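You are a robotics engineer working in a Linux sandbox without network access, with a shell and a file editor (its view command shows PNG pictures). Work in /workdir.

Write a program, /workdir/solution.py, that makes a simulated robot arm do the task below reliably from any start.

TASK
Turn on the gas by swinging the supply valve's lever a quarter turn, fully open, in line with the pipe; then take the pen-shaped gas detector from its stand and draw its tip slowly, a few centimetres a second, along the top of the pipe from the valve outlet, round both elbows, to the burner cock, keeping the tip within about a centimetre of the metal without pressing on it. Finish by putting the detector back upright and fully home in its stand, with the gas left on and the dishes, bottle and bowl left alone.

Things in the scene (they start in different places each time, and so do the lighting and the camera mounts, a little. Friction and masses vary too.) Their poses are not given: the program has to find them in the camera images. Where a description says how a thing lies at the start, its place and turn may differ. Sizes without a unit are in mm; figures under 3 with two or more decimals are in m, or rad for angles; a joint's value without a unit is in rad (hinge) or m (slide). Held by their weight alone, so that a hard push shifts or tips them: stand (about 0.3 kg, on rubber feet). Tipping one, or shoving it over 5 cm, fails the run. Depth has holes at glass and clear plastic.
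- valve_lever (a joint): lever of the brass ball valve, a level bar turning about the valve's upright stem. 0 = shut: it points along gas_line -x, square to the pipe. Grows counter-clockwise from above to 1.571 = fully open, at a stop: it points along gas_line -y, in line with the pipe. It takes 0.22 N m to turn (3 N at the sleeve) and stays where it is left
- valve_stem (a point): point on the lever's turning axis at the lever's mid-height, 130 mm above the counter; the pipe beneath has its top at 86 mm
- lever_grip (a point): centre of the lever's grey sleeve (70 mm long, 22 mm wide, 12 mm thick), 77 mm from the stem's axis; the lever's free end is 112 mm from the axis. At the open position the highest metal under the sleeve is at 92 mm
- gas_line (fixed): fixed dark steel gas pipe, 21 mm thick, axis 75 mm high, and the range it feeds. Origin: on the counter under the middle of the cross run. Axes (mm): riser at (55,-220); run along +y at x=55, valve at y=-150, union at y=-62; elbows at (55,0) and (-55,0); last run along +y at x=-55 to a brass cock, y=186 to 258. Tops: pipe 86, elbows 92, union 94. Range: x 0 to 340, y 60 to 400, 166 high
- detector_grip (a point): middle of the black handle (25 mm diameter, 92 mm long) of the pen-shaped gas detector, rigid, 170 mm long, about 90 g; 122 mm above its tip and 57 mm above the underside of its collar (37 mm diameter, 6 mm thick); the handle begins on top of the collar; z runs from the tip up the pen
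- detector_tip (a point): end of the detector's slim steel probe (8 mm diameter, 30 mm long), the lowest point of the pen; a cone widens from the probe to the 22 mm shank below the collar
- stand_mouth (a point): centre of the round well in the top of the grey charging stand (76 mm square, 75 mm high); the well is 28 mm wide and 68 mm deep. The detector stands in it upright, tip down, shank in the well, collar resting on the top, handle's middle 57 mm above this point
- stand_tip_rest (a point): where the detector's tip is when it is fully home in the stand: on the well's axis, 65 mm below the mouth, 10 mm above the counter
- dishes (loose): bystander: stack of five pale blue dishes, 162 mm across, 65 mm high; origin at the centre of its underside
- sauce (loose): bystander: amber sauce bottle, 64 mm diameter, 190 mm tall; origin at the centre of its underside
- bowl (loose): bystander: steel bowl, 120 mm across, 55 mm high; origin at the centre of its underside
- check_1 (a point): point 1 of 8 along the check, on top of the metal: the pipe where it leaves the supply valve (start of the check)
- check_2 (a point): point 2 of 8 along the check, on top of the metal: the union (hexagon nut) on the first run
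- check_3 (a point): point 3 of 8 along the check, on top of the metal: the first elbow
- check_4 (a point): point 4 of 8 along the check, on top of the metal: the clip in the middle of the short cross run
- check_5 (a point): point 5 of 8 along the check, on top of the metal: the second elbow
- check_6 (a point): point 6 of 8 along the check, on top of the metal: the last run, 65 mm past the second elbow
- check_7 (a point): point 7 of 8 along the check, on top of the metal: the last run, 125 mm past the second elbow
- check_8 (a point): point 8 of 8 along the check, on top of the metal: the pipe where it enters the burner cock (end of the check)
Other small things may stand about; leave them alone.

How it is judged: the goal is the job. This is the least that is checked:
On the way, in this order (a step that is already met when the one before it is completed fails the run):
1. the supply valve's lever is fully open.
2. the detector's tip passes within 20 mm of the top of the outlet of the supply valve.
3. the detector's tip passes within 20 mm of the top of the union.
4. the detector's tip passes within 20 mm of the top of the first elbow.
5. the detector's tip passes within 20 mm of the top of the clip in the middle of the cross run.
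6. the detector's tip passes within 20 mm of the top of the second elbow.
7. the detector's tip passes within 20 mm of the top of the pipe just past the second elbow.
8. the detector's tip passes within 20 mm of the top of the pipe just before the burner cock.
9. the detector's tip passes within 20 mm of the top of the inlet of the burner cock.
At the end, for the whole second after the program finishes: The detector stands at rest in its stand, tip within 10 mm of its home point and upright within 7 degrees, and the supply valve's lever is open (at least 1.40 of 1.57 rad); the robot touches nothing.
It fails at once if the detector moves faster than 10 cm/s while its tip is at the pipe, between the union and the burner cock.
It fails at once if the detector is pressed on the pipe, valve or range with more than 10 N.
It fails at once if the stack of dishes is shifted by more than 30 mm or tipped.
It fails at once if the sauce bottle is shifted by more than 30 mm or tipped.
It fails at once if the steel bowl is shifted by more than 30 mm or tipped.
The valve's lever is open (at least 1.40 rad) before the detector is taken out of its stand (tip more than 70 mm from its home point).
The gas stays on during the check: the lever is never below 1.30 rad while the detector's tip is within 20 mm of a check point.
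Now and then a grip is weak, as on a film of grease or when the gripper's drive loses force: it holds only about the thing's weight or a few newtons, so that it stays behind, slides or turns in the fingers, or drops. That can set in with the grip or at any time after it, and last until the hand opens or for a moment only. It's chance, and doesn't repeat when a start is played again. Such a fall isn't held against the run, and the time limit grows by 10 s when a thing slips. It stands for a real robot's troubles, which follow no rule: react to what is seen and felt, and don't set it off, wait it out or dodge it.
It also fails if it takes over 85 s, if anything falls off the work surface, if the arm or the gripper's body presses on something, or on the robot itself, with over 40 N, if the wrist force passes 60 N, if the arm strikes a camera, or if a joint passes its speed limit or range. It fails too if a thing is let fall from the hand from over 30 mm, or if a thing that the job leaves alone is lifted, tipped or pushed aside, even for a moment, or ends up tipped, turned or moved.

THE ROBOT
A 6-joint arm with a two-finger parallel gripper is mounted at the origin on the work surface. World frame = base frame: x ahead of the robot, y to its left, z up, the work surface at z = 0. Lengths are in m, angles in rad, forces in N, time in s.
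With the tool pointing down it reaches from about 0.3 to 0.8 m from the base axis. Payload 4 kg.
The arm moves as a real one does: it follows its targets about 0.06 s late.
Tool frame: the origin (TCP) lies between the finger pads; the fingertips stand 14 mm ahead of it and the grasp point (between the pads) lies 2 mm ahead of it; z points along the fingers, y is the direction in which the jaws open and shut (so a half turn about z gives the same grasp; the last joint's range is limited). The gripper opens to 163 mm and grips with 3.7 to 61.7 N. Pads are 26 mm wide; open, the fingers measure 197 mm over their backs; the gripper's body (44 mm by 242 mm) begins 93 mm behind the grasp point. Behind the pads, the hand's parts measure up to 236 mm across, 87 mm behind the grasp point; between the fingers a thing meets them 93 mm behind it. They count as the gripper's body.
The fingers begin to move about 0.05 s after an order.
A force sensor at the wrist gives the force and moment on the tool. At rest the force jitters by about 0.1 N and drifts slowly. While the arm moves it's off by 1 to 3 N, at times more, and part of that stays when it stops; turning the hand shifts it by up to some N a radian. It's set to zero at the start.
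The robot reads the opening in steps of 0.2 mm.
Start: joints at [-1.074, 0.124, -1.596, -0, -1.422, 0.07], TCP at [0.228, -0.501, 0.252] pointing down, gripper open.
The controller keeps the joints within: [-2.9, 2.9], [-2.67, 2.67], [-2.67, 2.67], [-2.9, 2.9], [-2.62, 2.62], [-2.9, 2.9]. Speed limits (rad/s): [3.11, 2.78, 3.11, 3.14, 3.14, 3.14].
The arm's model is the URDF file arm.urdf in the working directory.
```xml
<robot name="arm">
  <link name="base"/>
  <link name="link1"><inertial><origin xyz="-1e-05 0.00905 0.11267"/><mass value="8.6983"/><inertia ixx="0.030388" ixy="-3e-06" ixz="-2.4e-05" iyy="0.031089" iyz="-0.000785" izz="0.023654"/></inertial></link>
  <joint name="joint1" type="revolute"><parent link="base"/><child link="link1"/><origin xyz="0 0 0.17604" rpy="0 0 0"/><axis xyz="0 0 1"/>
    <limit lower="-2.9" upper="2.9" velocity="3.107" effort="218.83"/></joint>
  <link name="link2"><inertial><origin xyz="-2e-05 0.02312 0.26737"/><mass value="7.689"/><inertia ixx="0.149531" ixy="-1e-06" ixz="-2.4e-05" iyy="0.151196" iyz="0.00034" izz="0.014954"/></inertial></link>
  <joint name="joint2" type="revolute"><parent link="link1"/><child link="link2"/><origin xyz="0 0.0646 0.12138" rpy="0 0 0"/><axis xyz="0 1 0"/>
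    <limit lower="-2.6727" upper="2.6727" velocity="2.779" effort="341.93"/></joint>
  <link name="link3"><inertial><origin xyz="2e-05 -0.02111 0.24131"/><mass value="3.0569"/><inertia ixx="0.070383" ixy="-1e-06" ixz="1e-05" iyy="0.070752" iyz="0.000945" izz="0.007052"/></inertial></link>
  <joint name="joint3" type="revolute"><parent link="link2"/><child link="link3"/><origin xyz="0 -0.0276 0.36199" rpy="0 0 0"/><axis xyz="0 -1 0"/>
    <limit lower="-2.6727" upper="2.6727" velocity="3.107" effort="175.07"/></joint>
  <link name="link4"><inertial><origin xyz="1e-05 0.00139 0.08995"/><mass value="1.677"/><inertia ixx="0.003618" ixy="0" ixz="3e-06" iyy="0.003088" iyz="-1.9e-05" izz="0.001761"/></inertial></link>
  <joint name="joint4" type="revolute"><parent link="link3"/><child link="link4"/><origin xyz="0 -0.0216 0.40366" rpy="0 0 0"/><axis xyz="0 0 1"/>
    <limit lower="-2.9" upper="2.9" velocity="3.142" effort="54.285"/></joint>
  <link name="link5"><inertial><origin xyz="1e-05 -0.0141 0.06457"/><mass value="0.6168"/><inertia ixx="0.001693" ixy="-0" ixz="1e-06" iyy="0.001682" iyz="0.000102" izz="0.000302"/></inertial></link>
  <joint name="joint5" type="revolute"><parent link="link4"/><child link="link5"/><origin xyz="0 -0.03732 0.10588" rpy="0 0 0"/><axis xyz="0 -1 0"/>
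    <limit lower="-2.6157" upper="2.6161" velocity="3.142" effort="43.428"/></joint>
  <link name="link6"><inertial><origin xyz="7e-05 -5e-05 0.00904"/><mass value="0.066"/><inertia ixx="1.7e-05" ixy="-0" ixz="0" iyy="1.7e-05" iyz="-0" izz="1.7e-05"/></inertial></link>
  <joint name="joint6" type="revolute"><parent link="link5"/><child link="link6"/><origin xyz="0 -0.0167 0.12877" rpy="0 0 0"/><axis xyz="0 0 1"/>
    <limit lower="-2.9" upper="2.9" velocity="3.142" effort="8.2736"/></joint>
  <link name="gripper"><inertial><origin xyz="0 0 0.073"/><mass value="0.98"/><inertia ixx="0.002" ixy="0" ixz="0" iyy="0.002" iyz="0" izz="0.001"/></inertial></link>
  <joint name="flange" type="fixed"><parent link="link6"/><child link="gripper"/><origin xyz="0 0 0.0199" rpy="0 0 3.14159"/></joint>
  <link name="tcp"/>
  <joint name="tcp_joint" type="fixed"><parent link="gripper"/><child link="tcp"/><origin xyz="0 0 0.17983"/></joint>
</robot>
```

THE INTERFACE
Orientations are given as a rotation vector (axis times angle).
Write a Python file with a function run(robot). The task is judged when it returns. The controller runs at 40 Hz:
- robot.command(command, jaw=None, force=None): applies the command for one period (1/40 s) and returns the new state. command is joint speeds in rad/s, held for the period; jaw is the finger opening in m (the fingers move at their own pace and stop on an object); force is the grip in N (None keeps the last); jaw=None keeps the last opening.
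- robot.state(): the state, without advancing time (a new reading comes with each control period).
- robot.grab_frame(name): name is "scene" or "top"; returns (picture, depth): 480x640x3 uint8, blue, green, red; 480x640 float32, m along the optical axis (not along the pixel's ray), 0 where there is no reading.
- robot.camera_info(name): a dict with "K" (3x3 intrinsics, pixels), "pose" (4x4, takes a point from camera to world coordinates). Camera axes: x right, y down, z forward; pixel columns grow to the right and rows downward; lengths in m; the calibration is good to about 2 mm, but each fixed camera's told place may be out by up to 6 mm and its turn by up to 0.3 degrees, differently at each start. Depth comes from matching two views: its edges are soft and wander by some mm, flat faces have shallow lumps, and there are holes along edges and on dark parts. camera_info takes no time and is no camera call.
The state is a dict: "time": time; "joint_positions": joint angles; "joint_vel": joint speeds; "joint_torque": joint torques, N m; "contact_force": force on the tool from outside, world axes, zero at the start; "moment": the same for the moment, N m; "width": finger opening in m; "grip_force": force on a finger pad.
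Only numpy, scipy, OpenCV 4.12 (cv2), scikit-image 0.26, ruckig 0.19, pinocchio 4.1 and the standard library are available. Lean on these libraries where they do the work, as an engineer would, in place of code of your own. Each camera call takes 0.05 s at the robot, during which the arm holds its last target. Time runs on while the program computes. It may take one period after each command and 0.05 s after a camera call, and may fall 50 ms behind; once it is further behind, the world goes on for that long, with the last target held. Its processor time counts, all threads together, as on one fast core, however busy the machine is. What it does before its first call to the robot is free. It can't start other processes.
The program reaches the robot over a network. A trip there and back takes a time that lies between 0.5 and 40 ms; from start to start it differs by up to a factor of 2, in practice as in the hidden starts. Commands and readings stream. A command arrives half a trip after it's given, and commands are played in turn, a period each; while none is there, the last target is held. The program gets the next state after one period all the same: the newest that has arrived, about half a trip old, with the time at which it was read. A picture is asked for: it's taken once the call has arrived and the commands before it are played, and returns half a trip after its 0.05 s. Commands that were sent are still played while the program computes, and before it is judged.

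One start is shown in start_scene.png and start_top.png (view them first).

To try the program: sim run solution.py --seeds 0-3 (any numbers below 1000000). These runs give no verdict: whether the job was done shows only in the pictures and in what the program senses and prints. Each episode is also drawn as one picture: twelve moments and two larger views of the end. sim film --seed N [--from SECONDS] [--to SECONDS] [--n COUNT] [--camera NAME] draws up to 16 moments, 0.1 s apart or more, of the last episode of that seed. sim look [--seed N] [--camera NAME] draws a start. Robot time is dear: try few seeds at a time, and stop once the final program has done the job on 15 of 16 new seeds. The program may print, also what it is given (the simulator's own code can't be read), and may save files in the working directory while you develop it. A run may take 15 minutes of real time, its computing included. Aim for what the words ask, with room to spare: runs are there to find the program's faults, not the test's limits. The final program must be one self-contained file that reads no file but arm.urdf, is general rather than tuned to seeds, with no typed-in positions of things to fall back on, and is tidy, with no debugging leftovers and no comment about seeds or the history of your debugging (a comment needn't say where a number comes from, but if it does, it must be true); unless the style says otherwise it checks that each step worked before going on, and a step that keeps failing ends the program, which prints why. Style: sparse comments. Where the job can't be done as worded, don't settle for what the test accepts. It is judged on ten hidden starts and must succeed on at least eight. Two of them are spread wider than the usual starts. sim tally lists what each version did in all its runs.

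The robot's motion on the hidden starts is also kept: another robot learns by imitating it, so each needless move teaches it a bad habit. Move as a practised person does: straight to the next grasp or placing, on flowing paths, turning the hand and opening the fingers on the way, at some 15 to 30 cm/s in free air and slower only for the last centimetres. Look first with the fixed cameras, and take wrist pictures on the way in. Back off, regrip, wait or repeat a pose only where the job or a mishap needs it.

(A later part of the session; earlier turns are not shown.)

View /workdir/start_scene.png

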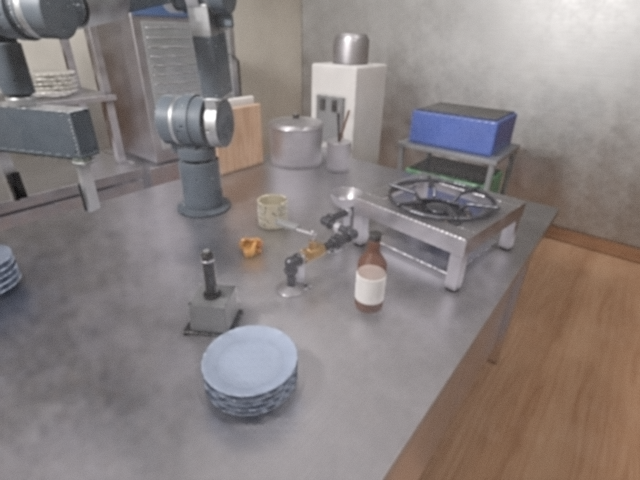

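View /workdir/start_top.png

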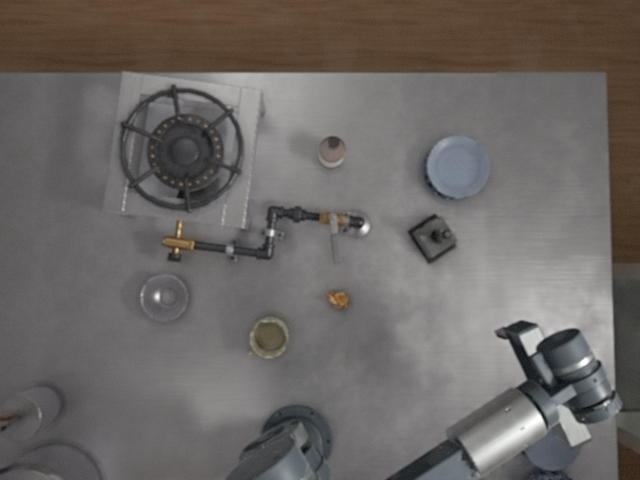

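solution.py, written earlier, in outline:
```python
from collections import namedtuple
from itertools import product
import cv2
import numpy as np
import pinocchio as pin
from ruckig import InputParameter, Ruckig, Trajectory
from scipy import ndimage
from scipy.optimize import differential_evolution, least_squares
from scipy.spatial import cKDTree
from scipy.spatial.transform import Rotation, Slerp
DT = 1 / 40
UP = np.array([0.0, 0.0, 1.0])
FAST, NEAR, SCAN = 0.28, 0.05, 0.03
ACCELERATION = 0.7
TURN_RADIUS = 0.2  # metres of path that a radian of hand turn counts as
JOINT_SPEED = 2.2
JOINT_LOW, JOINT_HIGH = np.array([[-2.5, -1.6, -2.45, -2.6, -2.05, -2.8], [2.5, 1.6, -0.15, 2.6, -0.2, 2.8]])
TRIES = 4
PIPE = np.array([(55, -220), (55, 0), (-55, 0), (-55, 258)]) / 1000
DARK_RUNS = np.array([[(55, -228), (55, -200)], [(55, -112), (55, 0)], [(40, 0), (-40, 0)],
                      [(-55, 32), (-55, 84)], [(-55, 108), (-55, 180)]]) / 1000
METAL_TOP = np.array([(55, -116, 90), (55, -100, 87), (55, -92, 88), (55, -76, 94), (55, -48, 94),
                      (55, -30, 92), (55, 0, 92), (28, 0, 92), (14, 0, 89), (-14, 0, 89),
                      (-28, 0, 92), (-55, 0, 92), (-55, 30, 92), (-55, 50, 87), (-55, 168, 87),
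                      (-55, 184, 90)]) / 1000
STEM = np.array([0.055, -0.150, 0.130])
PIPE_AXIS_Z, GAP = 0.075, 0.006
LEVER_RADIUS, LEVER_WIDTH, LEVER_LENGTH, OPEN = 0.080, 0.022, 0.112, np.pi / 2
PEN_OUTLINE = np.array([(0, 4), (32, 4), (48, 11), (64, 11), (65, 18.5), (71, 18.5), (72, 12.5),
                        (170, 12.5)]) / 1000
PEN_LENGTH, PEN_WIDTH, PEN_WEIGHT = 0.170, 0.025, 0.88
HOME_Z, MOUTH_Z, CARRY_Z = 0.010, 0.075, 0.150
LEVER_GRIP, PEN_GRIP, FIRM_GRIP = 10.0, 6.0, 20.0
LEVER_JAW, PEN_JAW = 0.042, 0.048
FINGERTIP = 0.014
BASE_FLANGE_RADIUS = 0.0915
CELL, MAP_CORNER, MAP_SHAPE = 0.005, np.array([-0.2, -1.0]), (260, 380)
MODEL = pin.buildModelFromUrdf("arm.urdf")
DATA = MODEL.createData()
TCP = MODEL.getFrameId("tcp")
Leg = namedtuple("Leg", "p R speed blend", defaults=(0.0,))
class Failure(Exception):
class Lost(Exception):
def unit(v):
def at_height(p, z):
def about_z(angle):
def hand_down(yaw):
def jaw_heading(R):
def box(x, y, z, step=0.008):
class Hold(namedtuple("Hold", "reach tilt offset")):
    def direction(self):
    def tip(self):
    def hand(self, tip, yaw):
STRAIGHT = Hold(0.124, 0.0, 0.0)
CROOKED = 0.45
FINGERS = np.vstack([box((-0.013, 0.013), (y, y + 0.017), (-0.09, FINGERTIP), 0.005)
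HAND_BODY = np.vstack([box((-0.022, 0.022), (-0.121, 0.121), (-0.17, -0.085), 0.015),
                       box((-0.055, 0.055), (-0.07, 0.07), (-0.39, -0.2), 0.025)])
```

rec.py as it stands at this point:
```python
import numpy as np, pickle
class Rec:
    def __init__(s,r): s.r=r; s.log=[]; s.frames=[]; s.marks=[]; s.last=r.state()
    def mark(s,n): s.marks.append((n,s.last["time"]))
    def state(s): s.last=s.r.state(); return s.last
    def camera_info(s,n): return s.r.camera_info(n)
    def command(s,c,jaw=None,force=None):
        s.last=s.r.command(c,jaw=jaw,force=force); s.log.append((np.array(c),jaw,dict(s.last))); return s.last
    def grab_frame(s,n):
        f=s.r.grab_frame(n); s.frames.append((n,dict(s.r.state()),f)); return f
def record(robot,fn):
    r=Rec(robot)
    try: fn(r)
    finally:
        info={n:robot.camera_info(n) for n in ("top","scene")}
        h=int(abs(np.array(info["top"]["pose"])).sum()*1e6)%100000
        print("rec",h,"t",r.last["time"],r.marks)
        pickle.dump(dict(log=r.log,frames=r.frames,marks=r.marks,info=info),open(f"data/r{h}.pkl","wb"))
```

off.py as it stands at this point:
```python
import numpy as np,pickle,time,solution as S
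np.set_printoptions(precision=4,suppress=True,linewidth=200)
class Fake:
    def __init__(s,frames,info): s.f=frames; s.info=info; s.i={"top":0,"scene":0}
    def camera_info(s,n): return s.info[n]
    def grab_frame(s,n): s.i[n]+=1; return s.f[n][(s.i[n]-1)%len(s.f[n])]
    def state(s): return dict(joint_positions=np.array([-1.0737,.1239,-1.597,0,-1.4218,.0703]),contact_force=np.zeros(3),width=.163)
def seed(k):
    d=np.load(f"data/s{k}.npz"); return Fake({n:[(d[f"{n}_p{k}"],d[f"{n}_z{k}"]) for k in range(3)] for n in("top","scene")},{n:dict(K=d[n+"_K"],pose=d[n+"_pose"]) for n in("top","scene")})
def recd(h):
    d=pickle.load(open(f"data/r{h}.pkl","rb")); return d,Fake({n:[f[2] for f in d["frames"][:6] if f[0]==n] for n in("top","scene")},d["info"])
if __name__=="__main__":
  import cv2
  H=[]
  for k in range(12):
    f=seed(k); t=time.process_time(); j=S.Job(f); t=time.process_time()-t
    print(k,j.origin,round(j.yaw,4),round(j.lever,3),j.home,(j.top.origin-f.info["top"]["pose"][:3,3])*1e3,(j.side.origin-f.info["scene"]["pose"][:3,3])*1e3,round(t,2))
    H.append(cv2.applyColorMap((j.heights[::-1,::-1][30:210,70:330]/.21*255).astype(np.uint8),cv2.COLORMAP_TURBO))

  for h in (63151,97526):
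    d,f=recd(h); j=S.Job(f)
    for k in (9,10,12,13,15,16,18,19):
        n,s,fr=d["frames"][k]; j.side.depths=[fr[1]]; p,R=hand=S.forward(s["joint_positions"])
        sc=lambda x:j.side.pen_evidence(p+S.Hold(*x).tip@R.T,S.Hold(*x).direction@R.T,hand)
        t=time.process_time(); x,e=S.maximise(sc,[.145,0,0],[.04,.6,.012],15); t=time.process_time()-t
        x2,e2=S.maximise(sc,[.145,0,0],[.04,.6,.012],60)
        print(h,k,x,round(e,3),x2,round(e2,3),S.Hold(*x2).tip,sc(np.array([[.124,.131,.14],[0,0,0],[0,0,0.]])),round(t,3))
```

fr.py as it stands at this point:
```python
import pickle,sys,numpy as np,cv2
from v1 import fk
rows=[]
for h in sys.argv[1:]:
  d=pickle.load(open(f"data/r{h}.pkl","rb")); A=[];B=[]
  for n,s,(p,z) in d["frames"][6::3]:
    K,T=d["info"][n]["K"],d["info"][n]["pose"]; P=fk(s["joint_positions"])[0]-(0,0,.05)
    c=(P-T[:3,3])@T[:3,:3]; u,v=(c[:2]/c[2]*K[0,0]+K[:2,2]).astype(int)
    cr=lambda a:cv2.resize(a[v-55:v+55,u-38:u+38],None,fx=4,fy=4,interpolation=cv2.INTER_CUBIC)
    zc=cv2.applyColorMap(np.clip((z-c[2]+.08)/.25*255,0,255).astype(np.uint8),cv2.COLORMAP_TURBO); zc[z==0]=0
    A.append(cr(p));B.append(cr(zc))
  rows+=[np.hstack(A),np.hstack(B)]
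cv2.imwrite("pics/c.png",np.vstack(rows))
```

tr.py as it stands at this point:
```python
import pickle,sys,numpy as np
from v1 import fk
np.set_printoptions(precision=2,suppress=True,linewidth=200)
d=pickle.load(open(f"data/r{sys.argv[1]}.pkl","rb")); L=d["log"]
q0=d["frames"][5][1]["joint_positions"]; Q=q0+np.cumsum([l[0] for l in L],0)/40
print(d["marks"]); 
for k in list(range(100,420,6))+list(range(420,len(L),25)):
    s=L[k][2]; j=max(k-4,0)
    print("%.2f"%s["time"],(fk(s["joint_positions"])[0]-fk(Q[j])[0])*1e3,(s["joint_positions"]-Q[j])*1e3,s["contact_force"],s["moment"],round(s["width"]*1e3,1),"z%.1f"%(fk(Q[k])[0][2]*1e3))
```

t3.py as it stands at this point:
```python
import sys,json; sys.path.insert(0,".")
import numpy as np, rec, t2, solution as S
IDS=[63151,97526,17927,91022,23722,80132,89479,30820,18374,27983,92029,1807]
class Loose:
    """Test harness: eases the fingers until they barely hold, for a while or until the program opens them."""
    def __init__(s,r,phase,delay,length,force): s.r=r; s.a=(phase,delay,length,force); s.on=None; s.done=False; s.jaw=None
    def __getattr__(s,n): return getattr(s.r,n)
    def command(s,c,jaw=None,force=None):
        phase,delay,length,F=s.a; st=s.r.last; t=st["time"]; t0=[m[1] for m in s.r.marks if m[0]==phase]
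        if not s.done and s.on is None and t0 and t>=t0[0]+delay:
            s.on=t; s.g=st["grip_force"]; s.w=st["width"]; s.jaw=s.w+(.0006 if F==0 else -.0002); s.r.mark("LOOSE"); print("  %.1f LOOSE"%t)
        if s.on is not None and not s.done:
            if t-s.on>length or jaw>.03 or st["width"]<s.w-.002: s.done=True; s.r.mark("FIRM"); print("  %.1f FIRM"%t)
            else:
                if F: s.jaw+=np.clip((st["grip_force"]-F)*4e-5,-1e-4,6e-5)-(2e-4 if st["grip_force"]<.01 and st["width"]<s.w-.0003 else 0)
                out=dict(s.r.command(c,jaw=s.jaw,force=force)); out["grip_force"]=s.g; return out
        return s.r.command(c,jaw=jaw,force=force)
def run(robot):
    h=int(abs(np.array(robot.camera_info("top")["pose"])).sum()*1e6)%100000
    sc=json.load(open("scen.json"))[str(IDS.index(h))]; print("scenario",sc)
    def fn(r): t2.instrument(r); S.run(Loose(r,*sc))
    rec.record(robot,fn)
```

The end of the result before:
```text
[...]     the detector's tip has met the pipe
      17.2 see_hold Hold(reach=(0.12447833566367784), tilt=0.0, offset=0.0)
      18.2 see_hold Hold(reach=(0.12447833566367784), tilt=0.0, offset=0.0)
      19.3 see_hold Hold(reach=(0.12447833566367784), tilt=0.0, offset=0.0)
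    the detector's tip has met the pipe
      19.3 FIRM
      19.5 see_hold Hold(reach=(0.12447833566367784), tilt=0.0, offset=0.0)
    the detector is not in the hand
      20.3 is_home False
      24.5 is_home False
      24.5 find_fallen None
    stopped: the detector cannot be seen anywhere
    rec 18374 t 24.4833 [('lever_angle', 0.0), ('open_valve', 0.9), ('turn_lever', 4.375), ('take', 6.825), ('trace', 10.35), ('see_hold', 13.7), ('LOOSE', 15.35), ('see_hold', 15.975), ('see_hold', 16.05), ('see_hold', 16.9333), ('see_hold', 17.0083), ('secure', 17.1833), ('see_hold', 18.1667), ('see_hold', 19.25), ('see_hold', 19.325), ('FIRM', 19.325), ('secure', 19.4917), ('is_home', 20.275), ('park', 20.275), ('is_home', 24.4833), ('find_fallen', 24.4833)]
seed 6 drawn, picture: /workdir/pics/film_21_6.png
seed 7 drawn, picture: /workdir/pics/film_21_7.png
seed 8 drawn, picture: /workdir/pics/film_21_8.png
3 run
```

```bash
cd /workdir; sim film --seed 8 --from 15.2 --to 20.5 --n 12; sim film --seed 7 --from 14.5 --to 15 --n 2 --camera top; ls -la data/r*; ulimit -f
```

View /workdir/pics/film_21_7.png

View /workdir/pics/film_21_8.png

```text
picture: /workdir/pics/part_1_8.png
picture: /workdir/pics/part_2_7.png
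-rw-r--r-- 1 agent agent 24248968 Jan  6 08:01 data/r17927.pkl
-rw-r--r-- 1 agent agent 67108864 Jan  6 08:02 data/r18374.pkl
-rw-r--r-- 1 agent agent 24233672 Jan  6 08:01 data/r23722.pkl
-rw-r--r-- 1 agent agent 38980233 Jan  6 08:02 data/r30820.pkl
-rw-r--r-- 1 agent agent 52271927 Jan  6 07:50 data/r63151.pkl
-rw-r--r-- 1 agent agent 26425703 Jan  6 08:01 data/r80132.pkl
-rw-r--r-- 1 agent agent 30774421 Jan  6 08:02 data/r89479.pkl
-rw-r--r-- 1 agent agent 24272399 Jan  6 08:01 data/r91022.pkl
-rw-r--r-- 1 agent agent 52311130 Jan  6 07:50 data/r97526.pkl
unlimited
```

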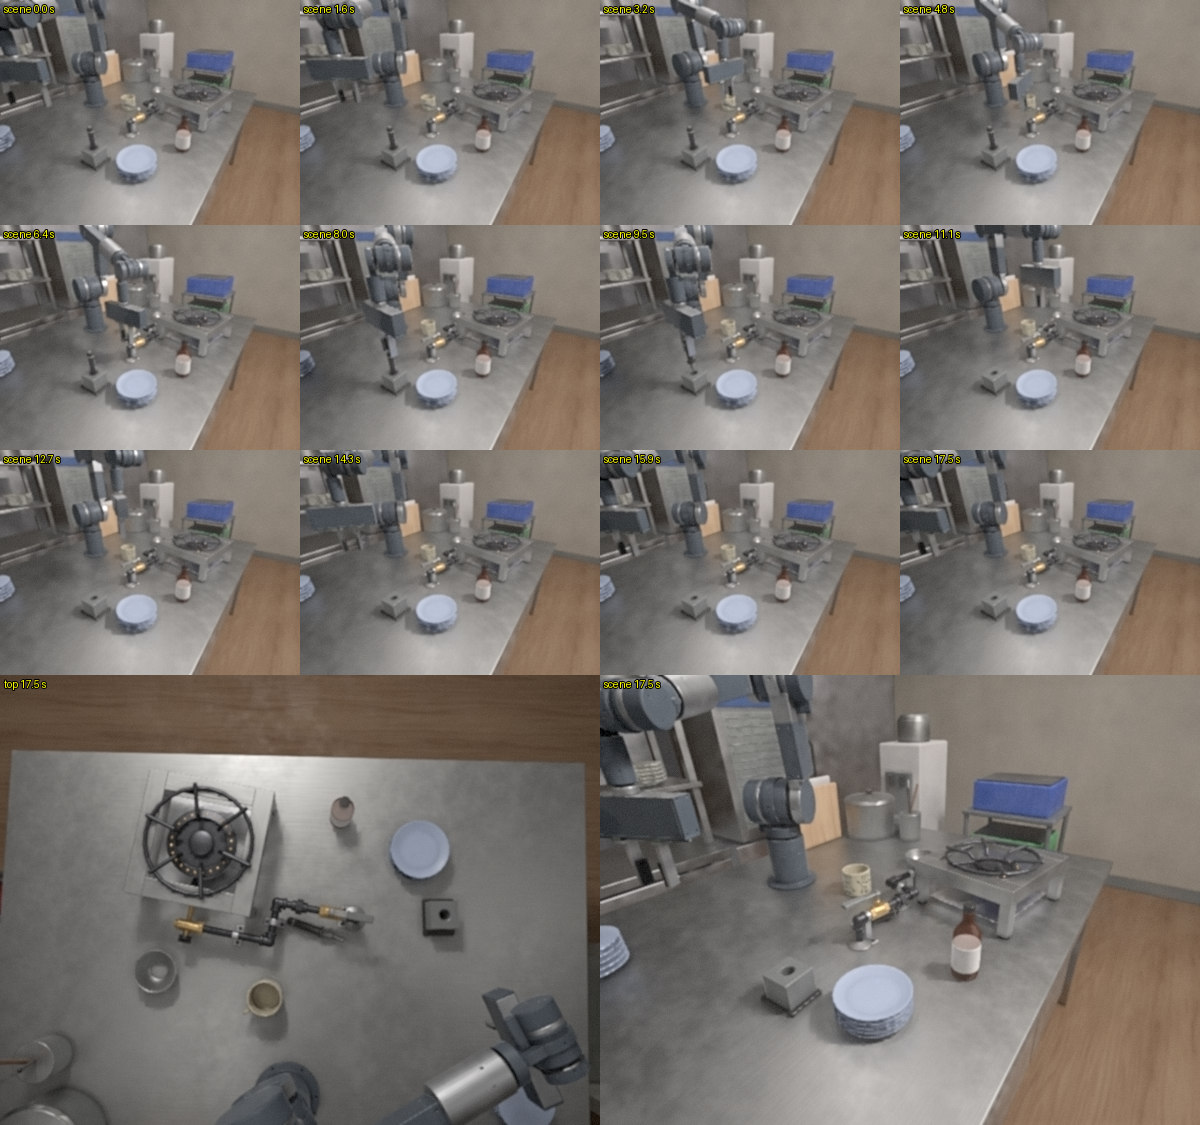

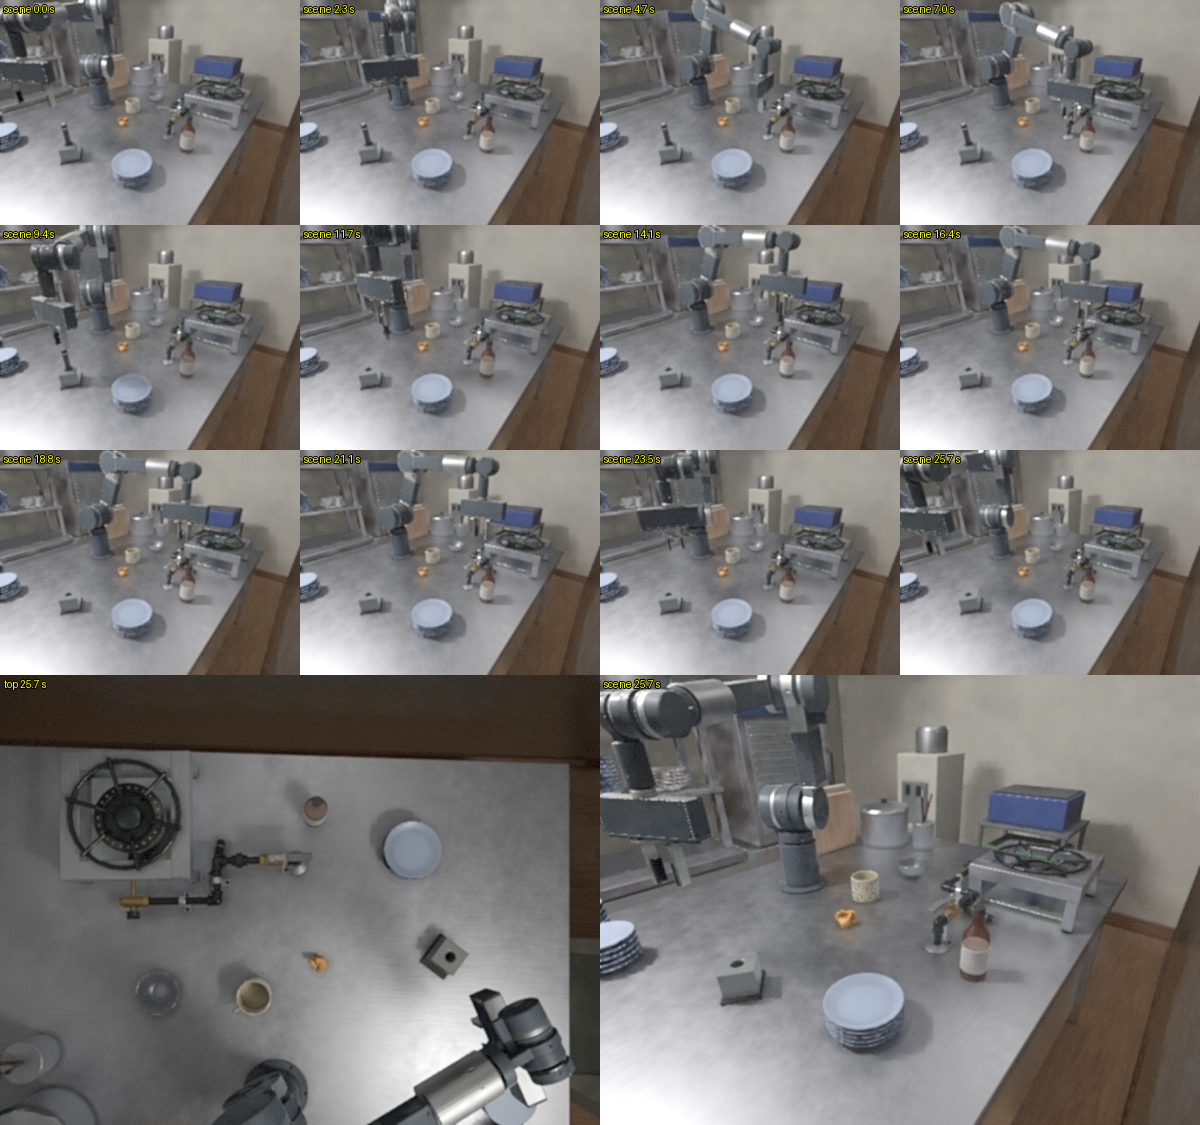

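View /workdir/pics/part_1_8.png

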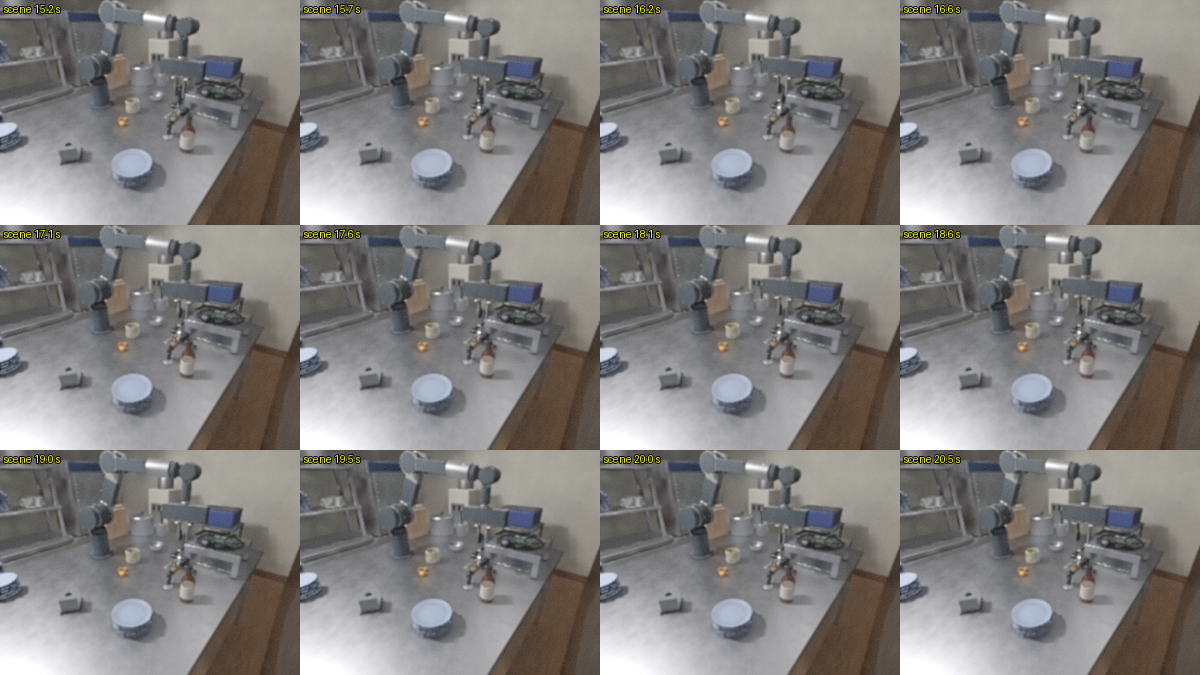

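```bash
cd /workdir; python - <<'E'
s=open("rec.py").read()
s=s.replace('''        pickle.dump(dict(log=r.log,frames=r.frames,marks=r.marks,info=info),open(f"data/r{h}.pkl","wb"))''','''        import cv2
        fr=[(n,st,(cv2.imencode(".jpg",p,[1,98])[1],cv2.imencode(".png",(z.clip(0,6)*1e4).astype(np.uint16))[1])) for n,st,(p,z) in r.frames]
        pickle.dump(dict(log=r.log,frames=fr,marks=r.marks,info=info),open(f"data/r{h}.pkl","wb"))
def load(h):
    import cv2
    d=pickle.load(open(f"data/r{h}.pkl","rb"))
    d["frames"]=[(n,st,(p,z) if p.ndim==3 else (cv2.imdecode(p,1),cv2.imdecode(z,-1).astype(np.float32)/1e4)) for n,st,(p,z) in d["frames"]]
    return d''')
open("rec.py","w").write(s)
s=open("off.py").read()
s=s.replace('d=pickle.load(open(f"data/r{h}.pkl","rb"));','import rec; d=rec.load(h);')
open("off.py","w").write(s)
E
cat > fr.py <<'E'
import sys,numpy as np,cv2,rec
from solution import forward as fk
d=rec.load(sys.argv[1]); A=[];B=[]; last=-1
for n,s,(p,z) in d["frames"][6:]:
    if n!="scene" or s["time"]-last<float(sys.argv[2]): continue
    last=s["time"]
    K,T=d["info"][n]["K"],d["info"][n]["pose"]; P=fk(s["joint_positions"])[0]-(0,0,.06)
    c=(P-T[:3,3])@T[:3,:3]; u,v=(c[:2]/c[2]*K[0,0]+K[:2,2]).astype(int); u=np.clip(u,40,600); v=np.clip(v,60,420)
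    cr=lambda a:cv2.resize(a[v-55:v+55,u-38:u+38],None,fx=3,fy=3,interpolation=cv2.INTER_CUBIC)
    zc=cv2.applyColorMap(np.clip((z-c[2]+.08)/.25*255,0,255).astype(np.uint8),cv2.COLORMAP_TURBO); zc[z==0]=0
    a=cr(p); cv2.putText(a,"%.1f"%last,(2,15),0,.5,(0,255,255)); A.append(np.vstack([a,cr(zc)]))
A=A[:16]; A+=[0*A[0]]*(-len(A)%8)
cv2.imwrite("pics/c.png",np.vstack([np.hstack(A[i:i+8]) for i in range(0,len(A),8)]))
E
cat > lg.py <<'E'
import sys,pickle,numpy as np
from solution import forward as fk
np.set_printoptions(precision=2,suppress=True,linewidth=200)
d=pickle.load(open(f"data/r{sys.argv[1]}.pkl","rb")); a,b=map(float,sys.argv[2:4]); n=int(sys.argv[4])
for c,jaw,s in [l for l in d["log"] if a<=l[2]["time"]<=b][::n]:
    print("%.2f jaw %.2f w %.1f g %.2f"%(s["time"],jaw*1e3,s["width"]*1e3,s["grip_force"]),s["contact_force"],s["moment"],(fk(s["joint_positions"])[0]*1e3).round(1))
E
sed -i 's/s.jaw=s.w+(.0006 if F==0 else -.0002)/s.jaw=s.w+(.0006 if F==0 else -.0005)/; s/(st\["grip_force"\]-F)\*4e-5,-1e-4,6e-5)/(st["grip_force"]-F)*1.2e-5,-3e-5,4e-5)/; s/-(2e-4 if st\["grip_force"\]<.01 and st\["width"\]<s.w-.0003 else 0)/-(3e-4 if s.z>6 else 0); s.z=s.z+1 if st["grip_force"]<.01 else 0/; s/s.on=None; s.done=False;/s.on=None; s.z=0; s.done=False;/' t3.py
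echo '{"9":["trace",4.2,99,0.35]}' > scen.json; sim run t3.py --seeds 9 | sed 's/np.float64//g' | cut -c1-200; python lg.py 27983 13.4 18 2; python fr.py 27983 0.15
```

View /workdir/pics/c.png

```text
seed 9: ran (22.71 s, 1.22 s of it while the program computed)
  peaks (forces smoothed over 0.04 s; joint_speed as a share of its limit): {'wrist_N': 16.76, 'joint_speed': 0.42}
  printed:
    scenario ['trace', 4.2, 99, 0.35]
      0.0 lever_angle 0.21344656287320116
      6.2 turn_lever True
      11.9 see_hold Hold(reach=(0.12397077263283343), tilt=(0.05563877627110658), offset=(-0.001554922210846952))
      13.3 LOOSE
      14.2 see_hold Hold(reach=(0.13509157538305747), tilt=(-0.0645154776661015), offset=(0.001572753755069507))
      14.4 see_hold Hold(reach=(0.12451875830096602), tilt=0.0, offset=0.0)
    the detector's tip has met the pipe
      14.8 see_hold Hold(reach=(0.12451875830096602), tilt=0.0, offset=0.0)
      15.5 FIRM
    the detector is not in the hand
      16.1 is_home False
      20.0 is_home False
      20.0 find_fallen (array([0.512, 0.106, 0.016]), array([-0.963, -0.27 ,  0.016]))
    stopped: the fallen detector lies where the hand cannot grip it
    rec 27983 t 19.9917 [('lever_angle', 0.0), ('open_valve', 0.725), ('turn_lever', 3.925), ('take', 6.225), ('trace', 9.1), ('see_hold', 11.8), ('LOOSE', 13.3083), ('see_hold', 14.1583), ('see_hold'
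seed 9 drawn, picture: /workdir/pics/film_22_9.png
1 run
13.41 jaw 24.48 w 24.8 g 5.95 [-1.29  0.13 -1.48] [ 0.01 -0.   -0.  ] [622.4 -24.8 219.1]
13.46 jaw 24.56 w 24.8 g 5.95 [-1.03  0.27 -1.57] [ 0.02 -0.01 -0.  ] [622.4 -22.9 218.8]
13.51 jaw 24.64 w 24.8 g 5.95 [-0.63  0.06 -1.78] [ 0.01 -0.   -0.  ] [622.4 -21.  218.4]
13.56 jaw 24.72 w 24.8 g 5.95 [-0.66  0.34 -1.63] [ 0.01 -0.01 -0.01] [622.3 -19.3 218. ]
13.61 jaw 24.80 w 24.8 g 5.47 [-0.4   0.23 -1.65] [ 0.   -0.   -0.01] [622.1 -17.6 217.7]
13.66 jaw 24.88 w 24.8 g 4.48 [-0.51  0.09 -1.85] [ 0.01 -0.   -0.02] [622.  -16.  217.4]
13.71 jaw 24.96 w 24.8 g 3.49 [-0.44 -0.24 -1.8 ] [ 0.01 -0.01 -0.01] [622.  -14.4 217.2]
13.76 jaw 25.03 w 25.1 g 2.60 [-0.42  0.3  -1.89] [ 0.01 -0.01 -0.01] [621.9 -12.8 217.1]
13.81 jaw 25.08 w 25.1 g 1.86 [-0.52  0.01 -1.49] [ 0.01 -0.   -0.  ] [621.9 -11.2 217.3]
13.86 jaw 25.12 w 25.1 g 1.34 [-0.79 -0.08 -1.33] [ 0.   -0.01 -0.01] [622.   -9.7 217.7]
13.91 jaw 25.14 w 25.1 g 0.76 [-0.68 -0.17 -1.18] [ 0.01 -0.02 -0.  ] [622.1  -8.2 218.1]
13.96 jaw 25.14 w 25.1 g 0.37 [-0.38 -0.2  -1.04] [ 0.01  0.01 -0.01] [622.2  -6.7 218.7]
14.01 jaw 25.14 w 25.1 g 0.40 [-1.    0.09 -1.07] [ 0.    0.   -0.01] [622.2  -5.2 219.2]
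14.06 jaw 25.14 w 25.1 g 0.38 [-0.44 -0.14 -0.61] [ 0.   -0.01 -0.01] [622.2  -3.8 219.6]
14.11 jaw 25.14 w 25.1 g 0.16 [-0.74  0.62 -0.29] [-0.    0.   -0.01] [621.7  -2.4 219.9]
14.16 jaw 25.14 w 25.1 g 0.04 [-0.55  0.08 -0.24] [ 0.   -0.   -0.01] [621.3  -1.1 220.2]
14.21 jaw 25.13 w 25.1 g 0.01 [-0.7   0.19 -0.19] [ 0.04  0.   -0.  ] [620.9   0.2 220.5]
14.34 jaw 25.12 w 25.1 g 0.00 [-0.07  0.24 -0.53] [ 0. -0.  0.] [620.8   0.7 220.7]
14.39 jaw 25.11 w 25.1 g 0.00 [-0.23  0.23 -0.8 ] [ 0.01 -0.   -0.01] [620.9   0.7 221. ]
14.80 jaw 25.10 w 25.1 g 0.00 [-0.54 -0.06 -0.39] [0.01 0.   0.  ] [621.6   0.8 221.9]
15.15 jaw 25.09 w 25.1 g 0.00 [-0.34  0.07 -0.19] [ 0.    0.01 -0.  ] [621.6   0.8 222. ]
15.20 jaw 25.09 w 25.1 g 0.00 [-0.61  0.01 -0.41] [-0.   -0.01 -0.  ] [621.6   0.8 222.1]
15.25 jaw 24.78 w 25.1 g 0.00 [-0.32  0.01 -0.49] [ 0.   -0.01 -0.01] [621.6   0.8 222.1]
15.30 jaw 24.17 w 25.1 g 0.00 [-0.28 -0.06 -0.6 ] [ 0.01 -0.01 -0.01] [621.4   0.8 222.4]
15.35 jaw 23.56 w 24.8 g 0.00 [-0.77  0.12 -1.26] [ 0.01  0.   -0.01] [621.1   0.7 223.2]
15.40 jaw 22.95 w 24.4 g 0.00 [-0.74  0.06 -0.95] [ 0.    0.   -0.01] [621.    0.7 225. ]
15.45 jaw 22.34 w 23.7 g 0.00 [-0.5   0.27 -1.41] [-0.    0.   -0.02] [621.2   0.7 227.6]
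15.50 jaw 21.74 w 23.0 g 0.00 [-1.1   0.15 -0.53] [-0.    0.   -0.01] [621.5   0.8 230.7]
15.55 jaw 0.00 w 22.5 g 0.00 [-0.72  0.36 -0.47] [0. 0. 0.] [621.8   0.8 233.8]
15.60 jaw 0.00 w 21.8 g 0.00 [-0.58  0.44  0.45] [ 0.01 -0.01 -0.01] [621.9   0.8 236.7]
15.65 jaw 0.00 w 17.4 g 0.00 [-0.93  0.14  0.51] [ 0.   -0.   -0.02] [621.9   0.8 239.4]
15.70 jaw 0.00 w 9.3 g 0.00 [-0.82 -0.06 -0.08] [ 0.01 -0.   -0.  ] [622.    0.8 241.5]
15.75 jaw 48.00 w 3.2 g 0.00 [-0.57  0.36  0.46] [ 0.01  0.   -0.01] [622.2   0.8 242.7]
15.80 jaw 48.00 w 1.2 g 0.00 [-0.79  0.16  0.08] [-0.   -0.   -0.01] [622.2   0.7 243. ]
15.85 jaw 48.00 w 5.3 g 0.00 [-0.51  0.22  0.24] [ 0.   -0.02 -0.01] [622.1   0.6 243. ]
15.90 jaw 48.00 w 13.2 g 0.00 [-0.23 -0.06 -0.37] [ 0.01 -0.01  0.  ] [621.7   0.4 243. ]
15.95 jaw 48.00 w 22.5 g 0.00 [-0.74  0.31 -0.85] [-0.    0.   -0.01] [621.    0.3 243.5]
16.00 jaw 48.00 w 32.0 g 0.00 [-1.01  0.5  -0.45] [-0.    0.01 -0.01] [620.5   0.2 245.4]
16.05 jaw 48.00 w 41.3 g 0.00 [-1.34 -0.1   0.36] [ 0.    0.   -0.01] [620.8   0.2 248.4]
16.10 jaw 48.00 w 45.7 g 0.00 [-0.4   1.19  0.06] [ 0.   -0.01 -0.01] [621.7   0.3 251.3]
16.44 jaw 48.00 w 48.0 g 0.00 [-0.7  -0.01 -0.24] [ 0.    0.   -0.01] [622.4   0.3 253.3]
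16.49 jaw 48.00 w 48.0 g 0.00 [-0.68 -0.08 -0.5 ] [ 0.01 -0.01 -0.02] [622.4   0.3 253.3]
16.54 jaw 48.00 w 48.0 g 0.00 [-0.37  0.14 -0.2 ] [ 0.01 -0.   -0.01] [622.4   0.3 253.3]
16.59 jaw 48.00 w 48.0 g 0.00 [-0.44  0.42 -0.67] [ 0.02 -0.02 -0.01] [622.2   0.  253. ]
16.64 jaw 48.00 w 48.0 g 0.00 [-0.44  0.53 -0.4 ] [ 0.04 -0.04 -0.01] [621.3  -0.9 252.4]
16.69 jaw 48.00 w 48.0 g 0.00 [ 0.09  1.1  -0.73] [ 0.04 -0.04 -0.02] [619.3  -2.8 251.7]
16.74 jaw 48.00 w 48.0 g 0.00 [-0.52  0.47 -0.27] [ 0.04 -0.01 -0.01] [616.2  -5.9 251.1]
16.79 jaw 48.00 w 48.0 g 0.00 [-0.73 -0.05  0.52] [ 0.04 -0.02 -0.01] [612.7 -10.1 250.8]
16.84 jaw 48.00 w 48.0 g 0.00 [-0.21  0.42  0.19] [ 0.03 -0.03 -0.01] [608.4 -15.3 250.8]
16.89 jaw 48.00 w 48.0 g 0.00 [ 0.   -0.2  -0.01] [ 0.04 -0.03  0.  ] [603.4 -21.6 251. ]
16.94 jaw 48.00 w 48.0 g 0.00 [-0.54  0.28 -1.76] [ 0.03 -0.02  0.  ] [597.8 -28.8 251.3]
16.99 jaw 48.00 w 48.0 g 0.00 [-0.92 -1.17 -1.6 ] [ 0.01 -0.02 -0.  ] [591.4 -36.8 251.5]
17.04 jaw 48.00 w 48.0 g 0.00 [-1.33 -1.12 -1.21] [ 0.   -0.01 -0.  ] [584.6 -45.2 251.7]
17.09 jaw 48.00 w 48.0 g 0.00 [-0.12 -0.82 -1.21] [-0.    0.   -0.01] [577.8 -53.7 251.9]
17.14 jaw 48.00 w 48.0 g 0.00 [-0.17 -0.13  0.01] [ 0.01 -0.   -0.  ] [571.1 -62.2 252.1]
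17.19 jaw 48.00 w 48.0 g 0.00 [-1.09  0.81  0.5 ] [ 0.   -0.01 -0.01] [564.5 -70.6 252.3]
17.24 jaw 48.00 w 48.0 g 0.00 [-0.48  0.73 -1.25] [-0.  0. -0.] [558.  -78.9 252.3]
17.29 jaw 48.00 w 48.0 g 0.00 [ 0.46 -1.56 -1.03] [ 0.01 -0.    0.  ] [551.5 -87.2 252.4]
17.34 jaw 48.00 w 48.0 g 0.00 [-0.29 -1.27 -1.44] [-0.02 -0.01 -0.01] [545.  -95.5 252.3]
17.39 jaw 48.00 w 48.0 g 0.00 [-0.98 -0.33 -0.68] [ 0.   -0.   -0.01] [ 538.4 -103.8  252.3]
17.44 jaw 48.00 w 48.0 g 0.00 [-1.16 -0.4   0.87] [-0.    0.   -0.01] [ 531.8 -112.1  252.3]
17.49 jaw 48.00 w 48.0 g 0.00 [-1.27 -0.36  0.26] [ 0.   -0.   -0.01] [ 525.3 -120.4  252.3]
17.54 jaw 48.00 w 48.0 g 0.00 [-0.43 -1.07 -0.92] [ 0.   -0.01 -0.  ] [ 518.7 -128.7  252.3]
17.59 jaw 48.00 w 48.0 g 0.00 [-0.21 -0.48 -0.54] [-0.   -0.01 -0.01] [ 512.2 -137.   252.3]
17.64 jaw 48.00 w 48.0 g 0.00 [ 0.58 -0.56 -0.15] [-0.01 -0.01 -0.01] [ 505.7 -145.3  252.4]
17.69 jaw 48.00 w 48.0 g 0.00 [ 0.   -1.37 -0.44] [-0.01 -0.   -0.01] [ 499.1 -153.6  252.4]
17.74 jaw 48.00 w 48.0 g 0.00 [-0.22 -0.37 -0.29] [ 0.   -0.01  0.  ] [ 492.6 -162.   252.4]
17.79 jaw 48.00 w 48.0 g 0.00 [-0.35  0.05 -0.52] [-0.    0.   -0.01] [ 486.  -170.3  252.4]
17.84 jaw 48.00 w 48.0 g 0.00 [ 0.22  0.16 -1.07] [-0.   -0.   -0.01] [ 479.5 -178.6  252.4]
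17.89 jaw 48.00 w 48.0 g 0.00 [-0.84  0.33 -0.93] [ 0.    0.   -0.01] [ 472.9 -186.9  252.5]
17.94 jaw 48.00 w 48.0 g 0.00 [-0.06 -0.04  0.47] [ 0. -0. -0.] [ 466.4 -195.2  252.5]
17.99 jaw 48.00 w 48.0 g 0.00 [ 0.8   0.2  -0.49] [ 0.   -0.   -0.02] [ 459.8 -203.5  252.5]
```

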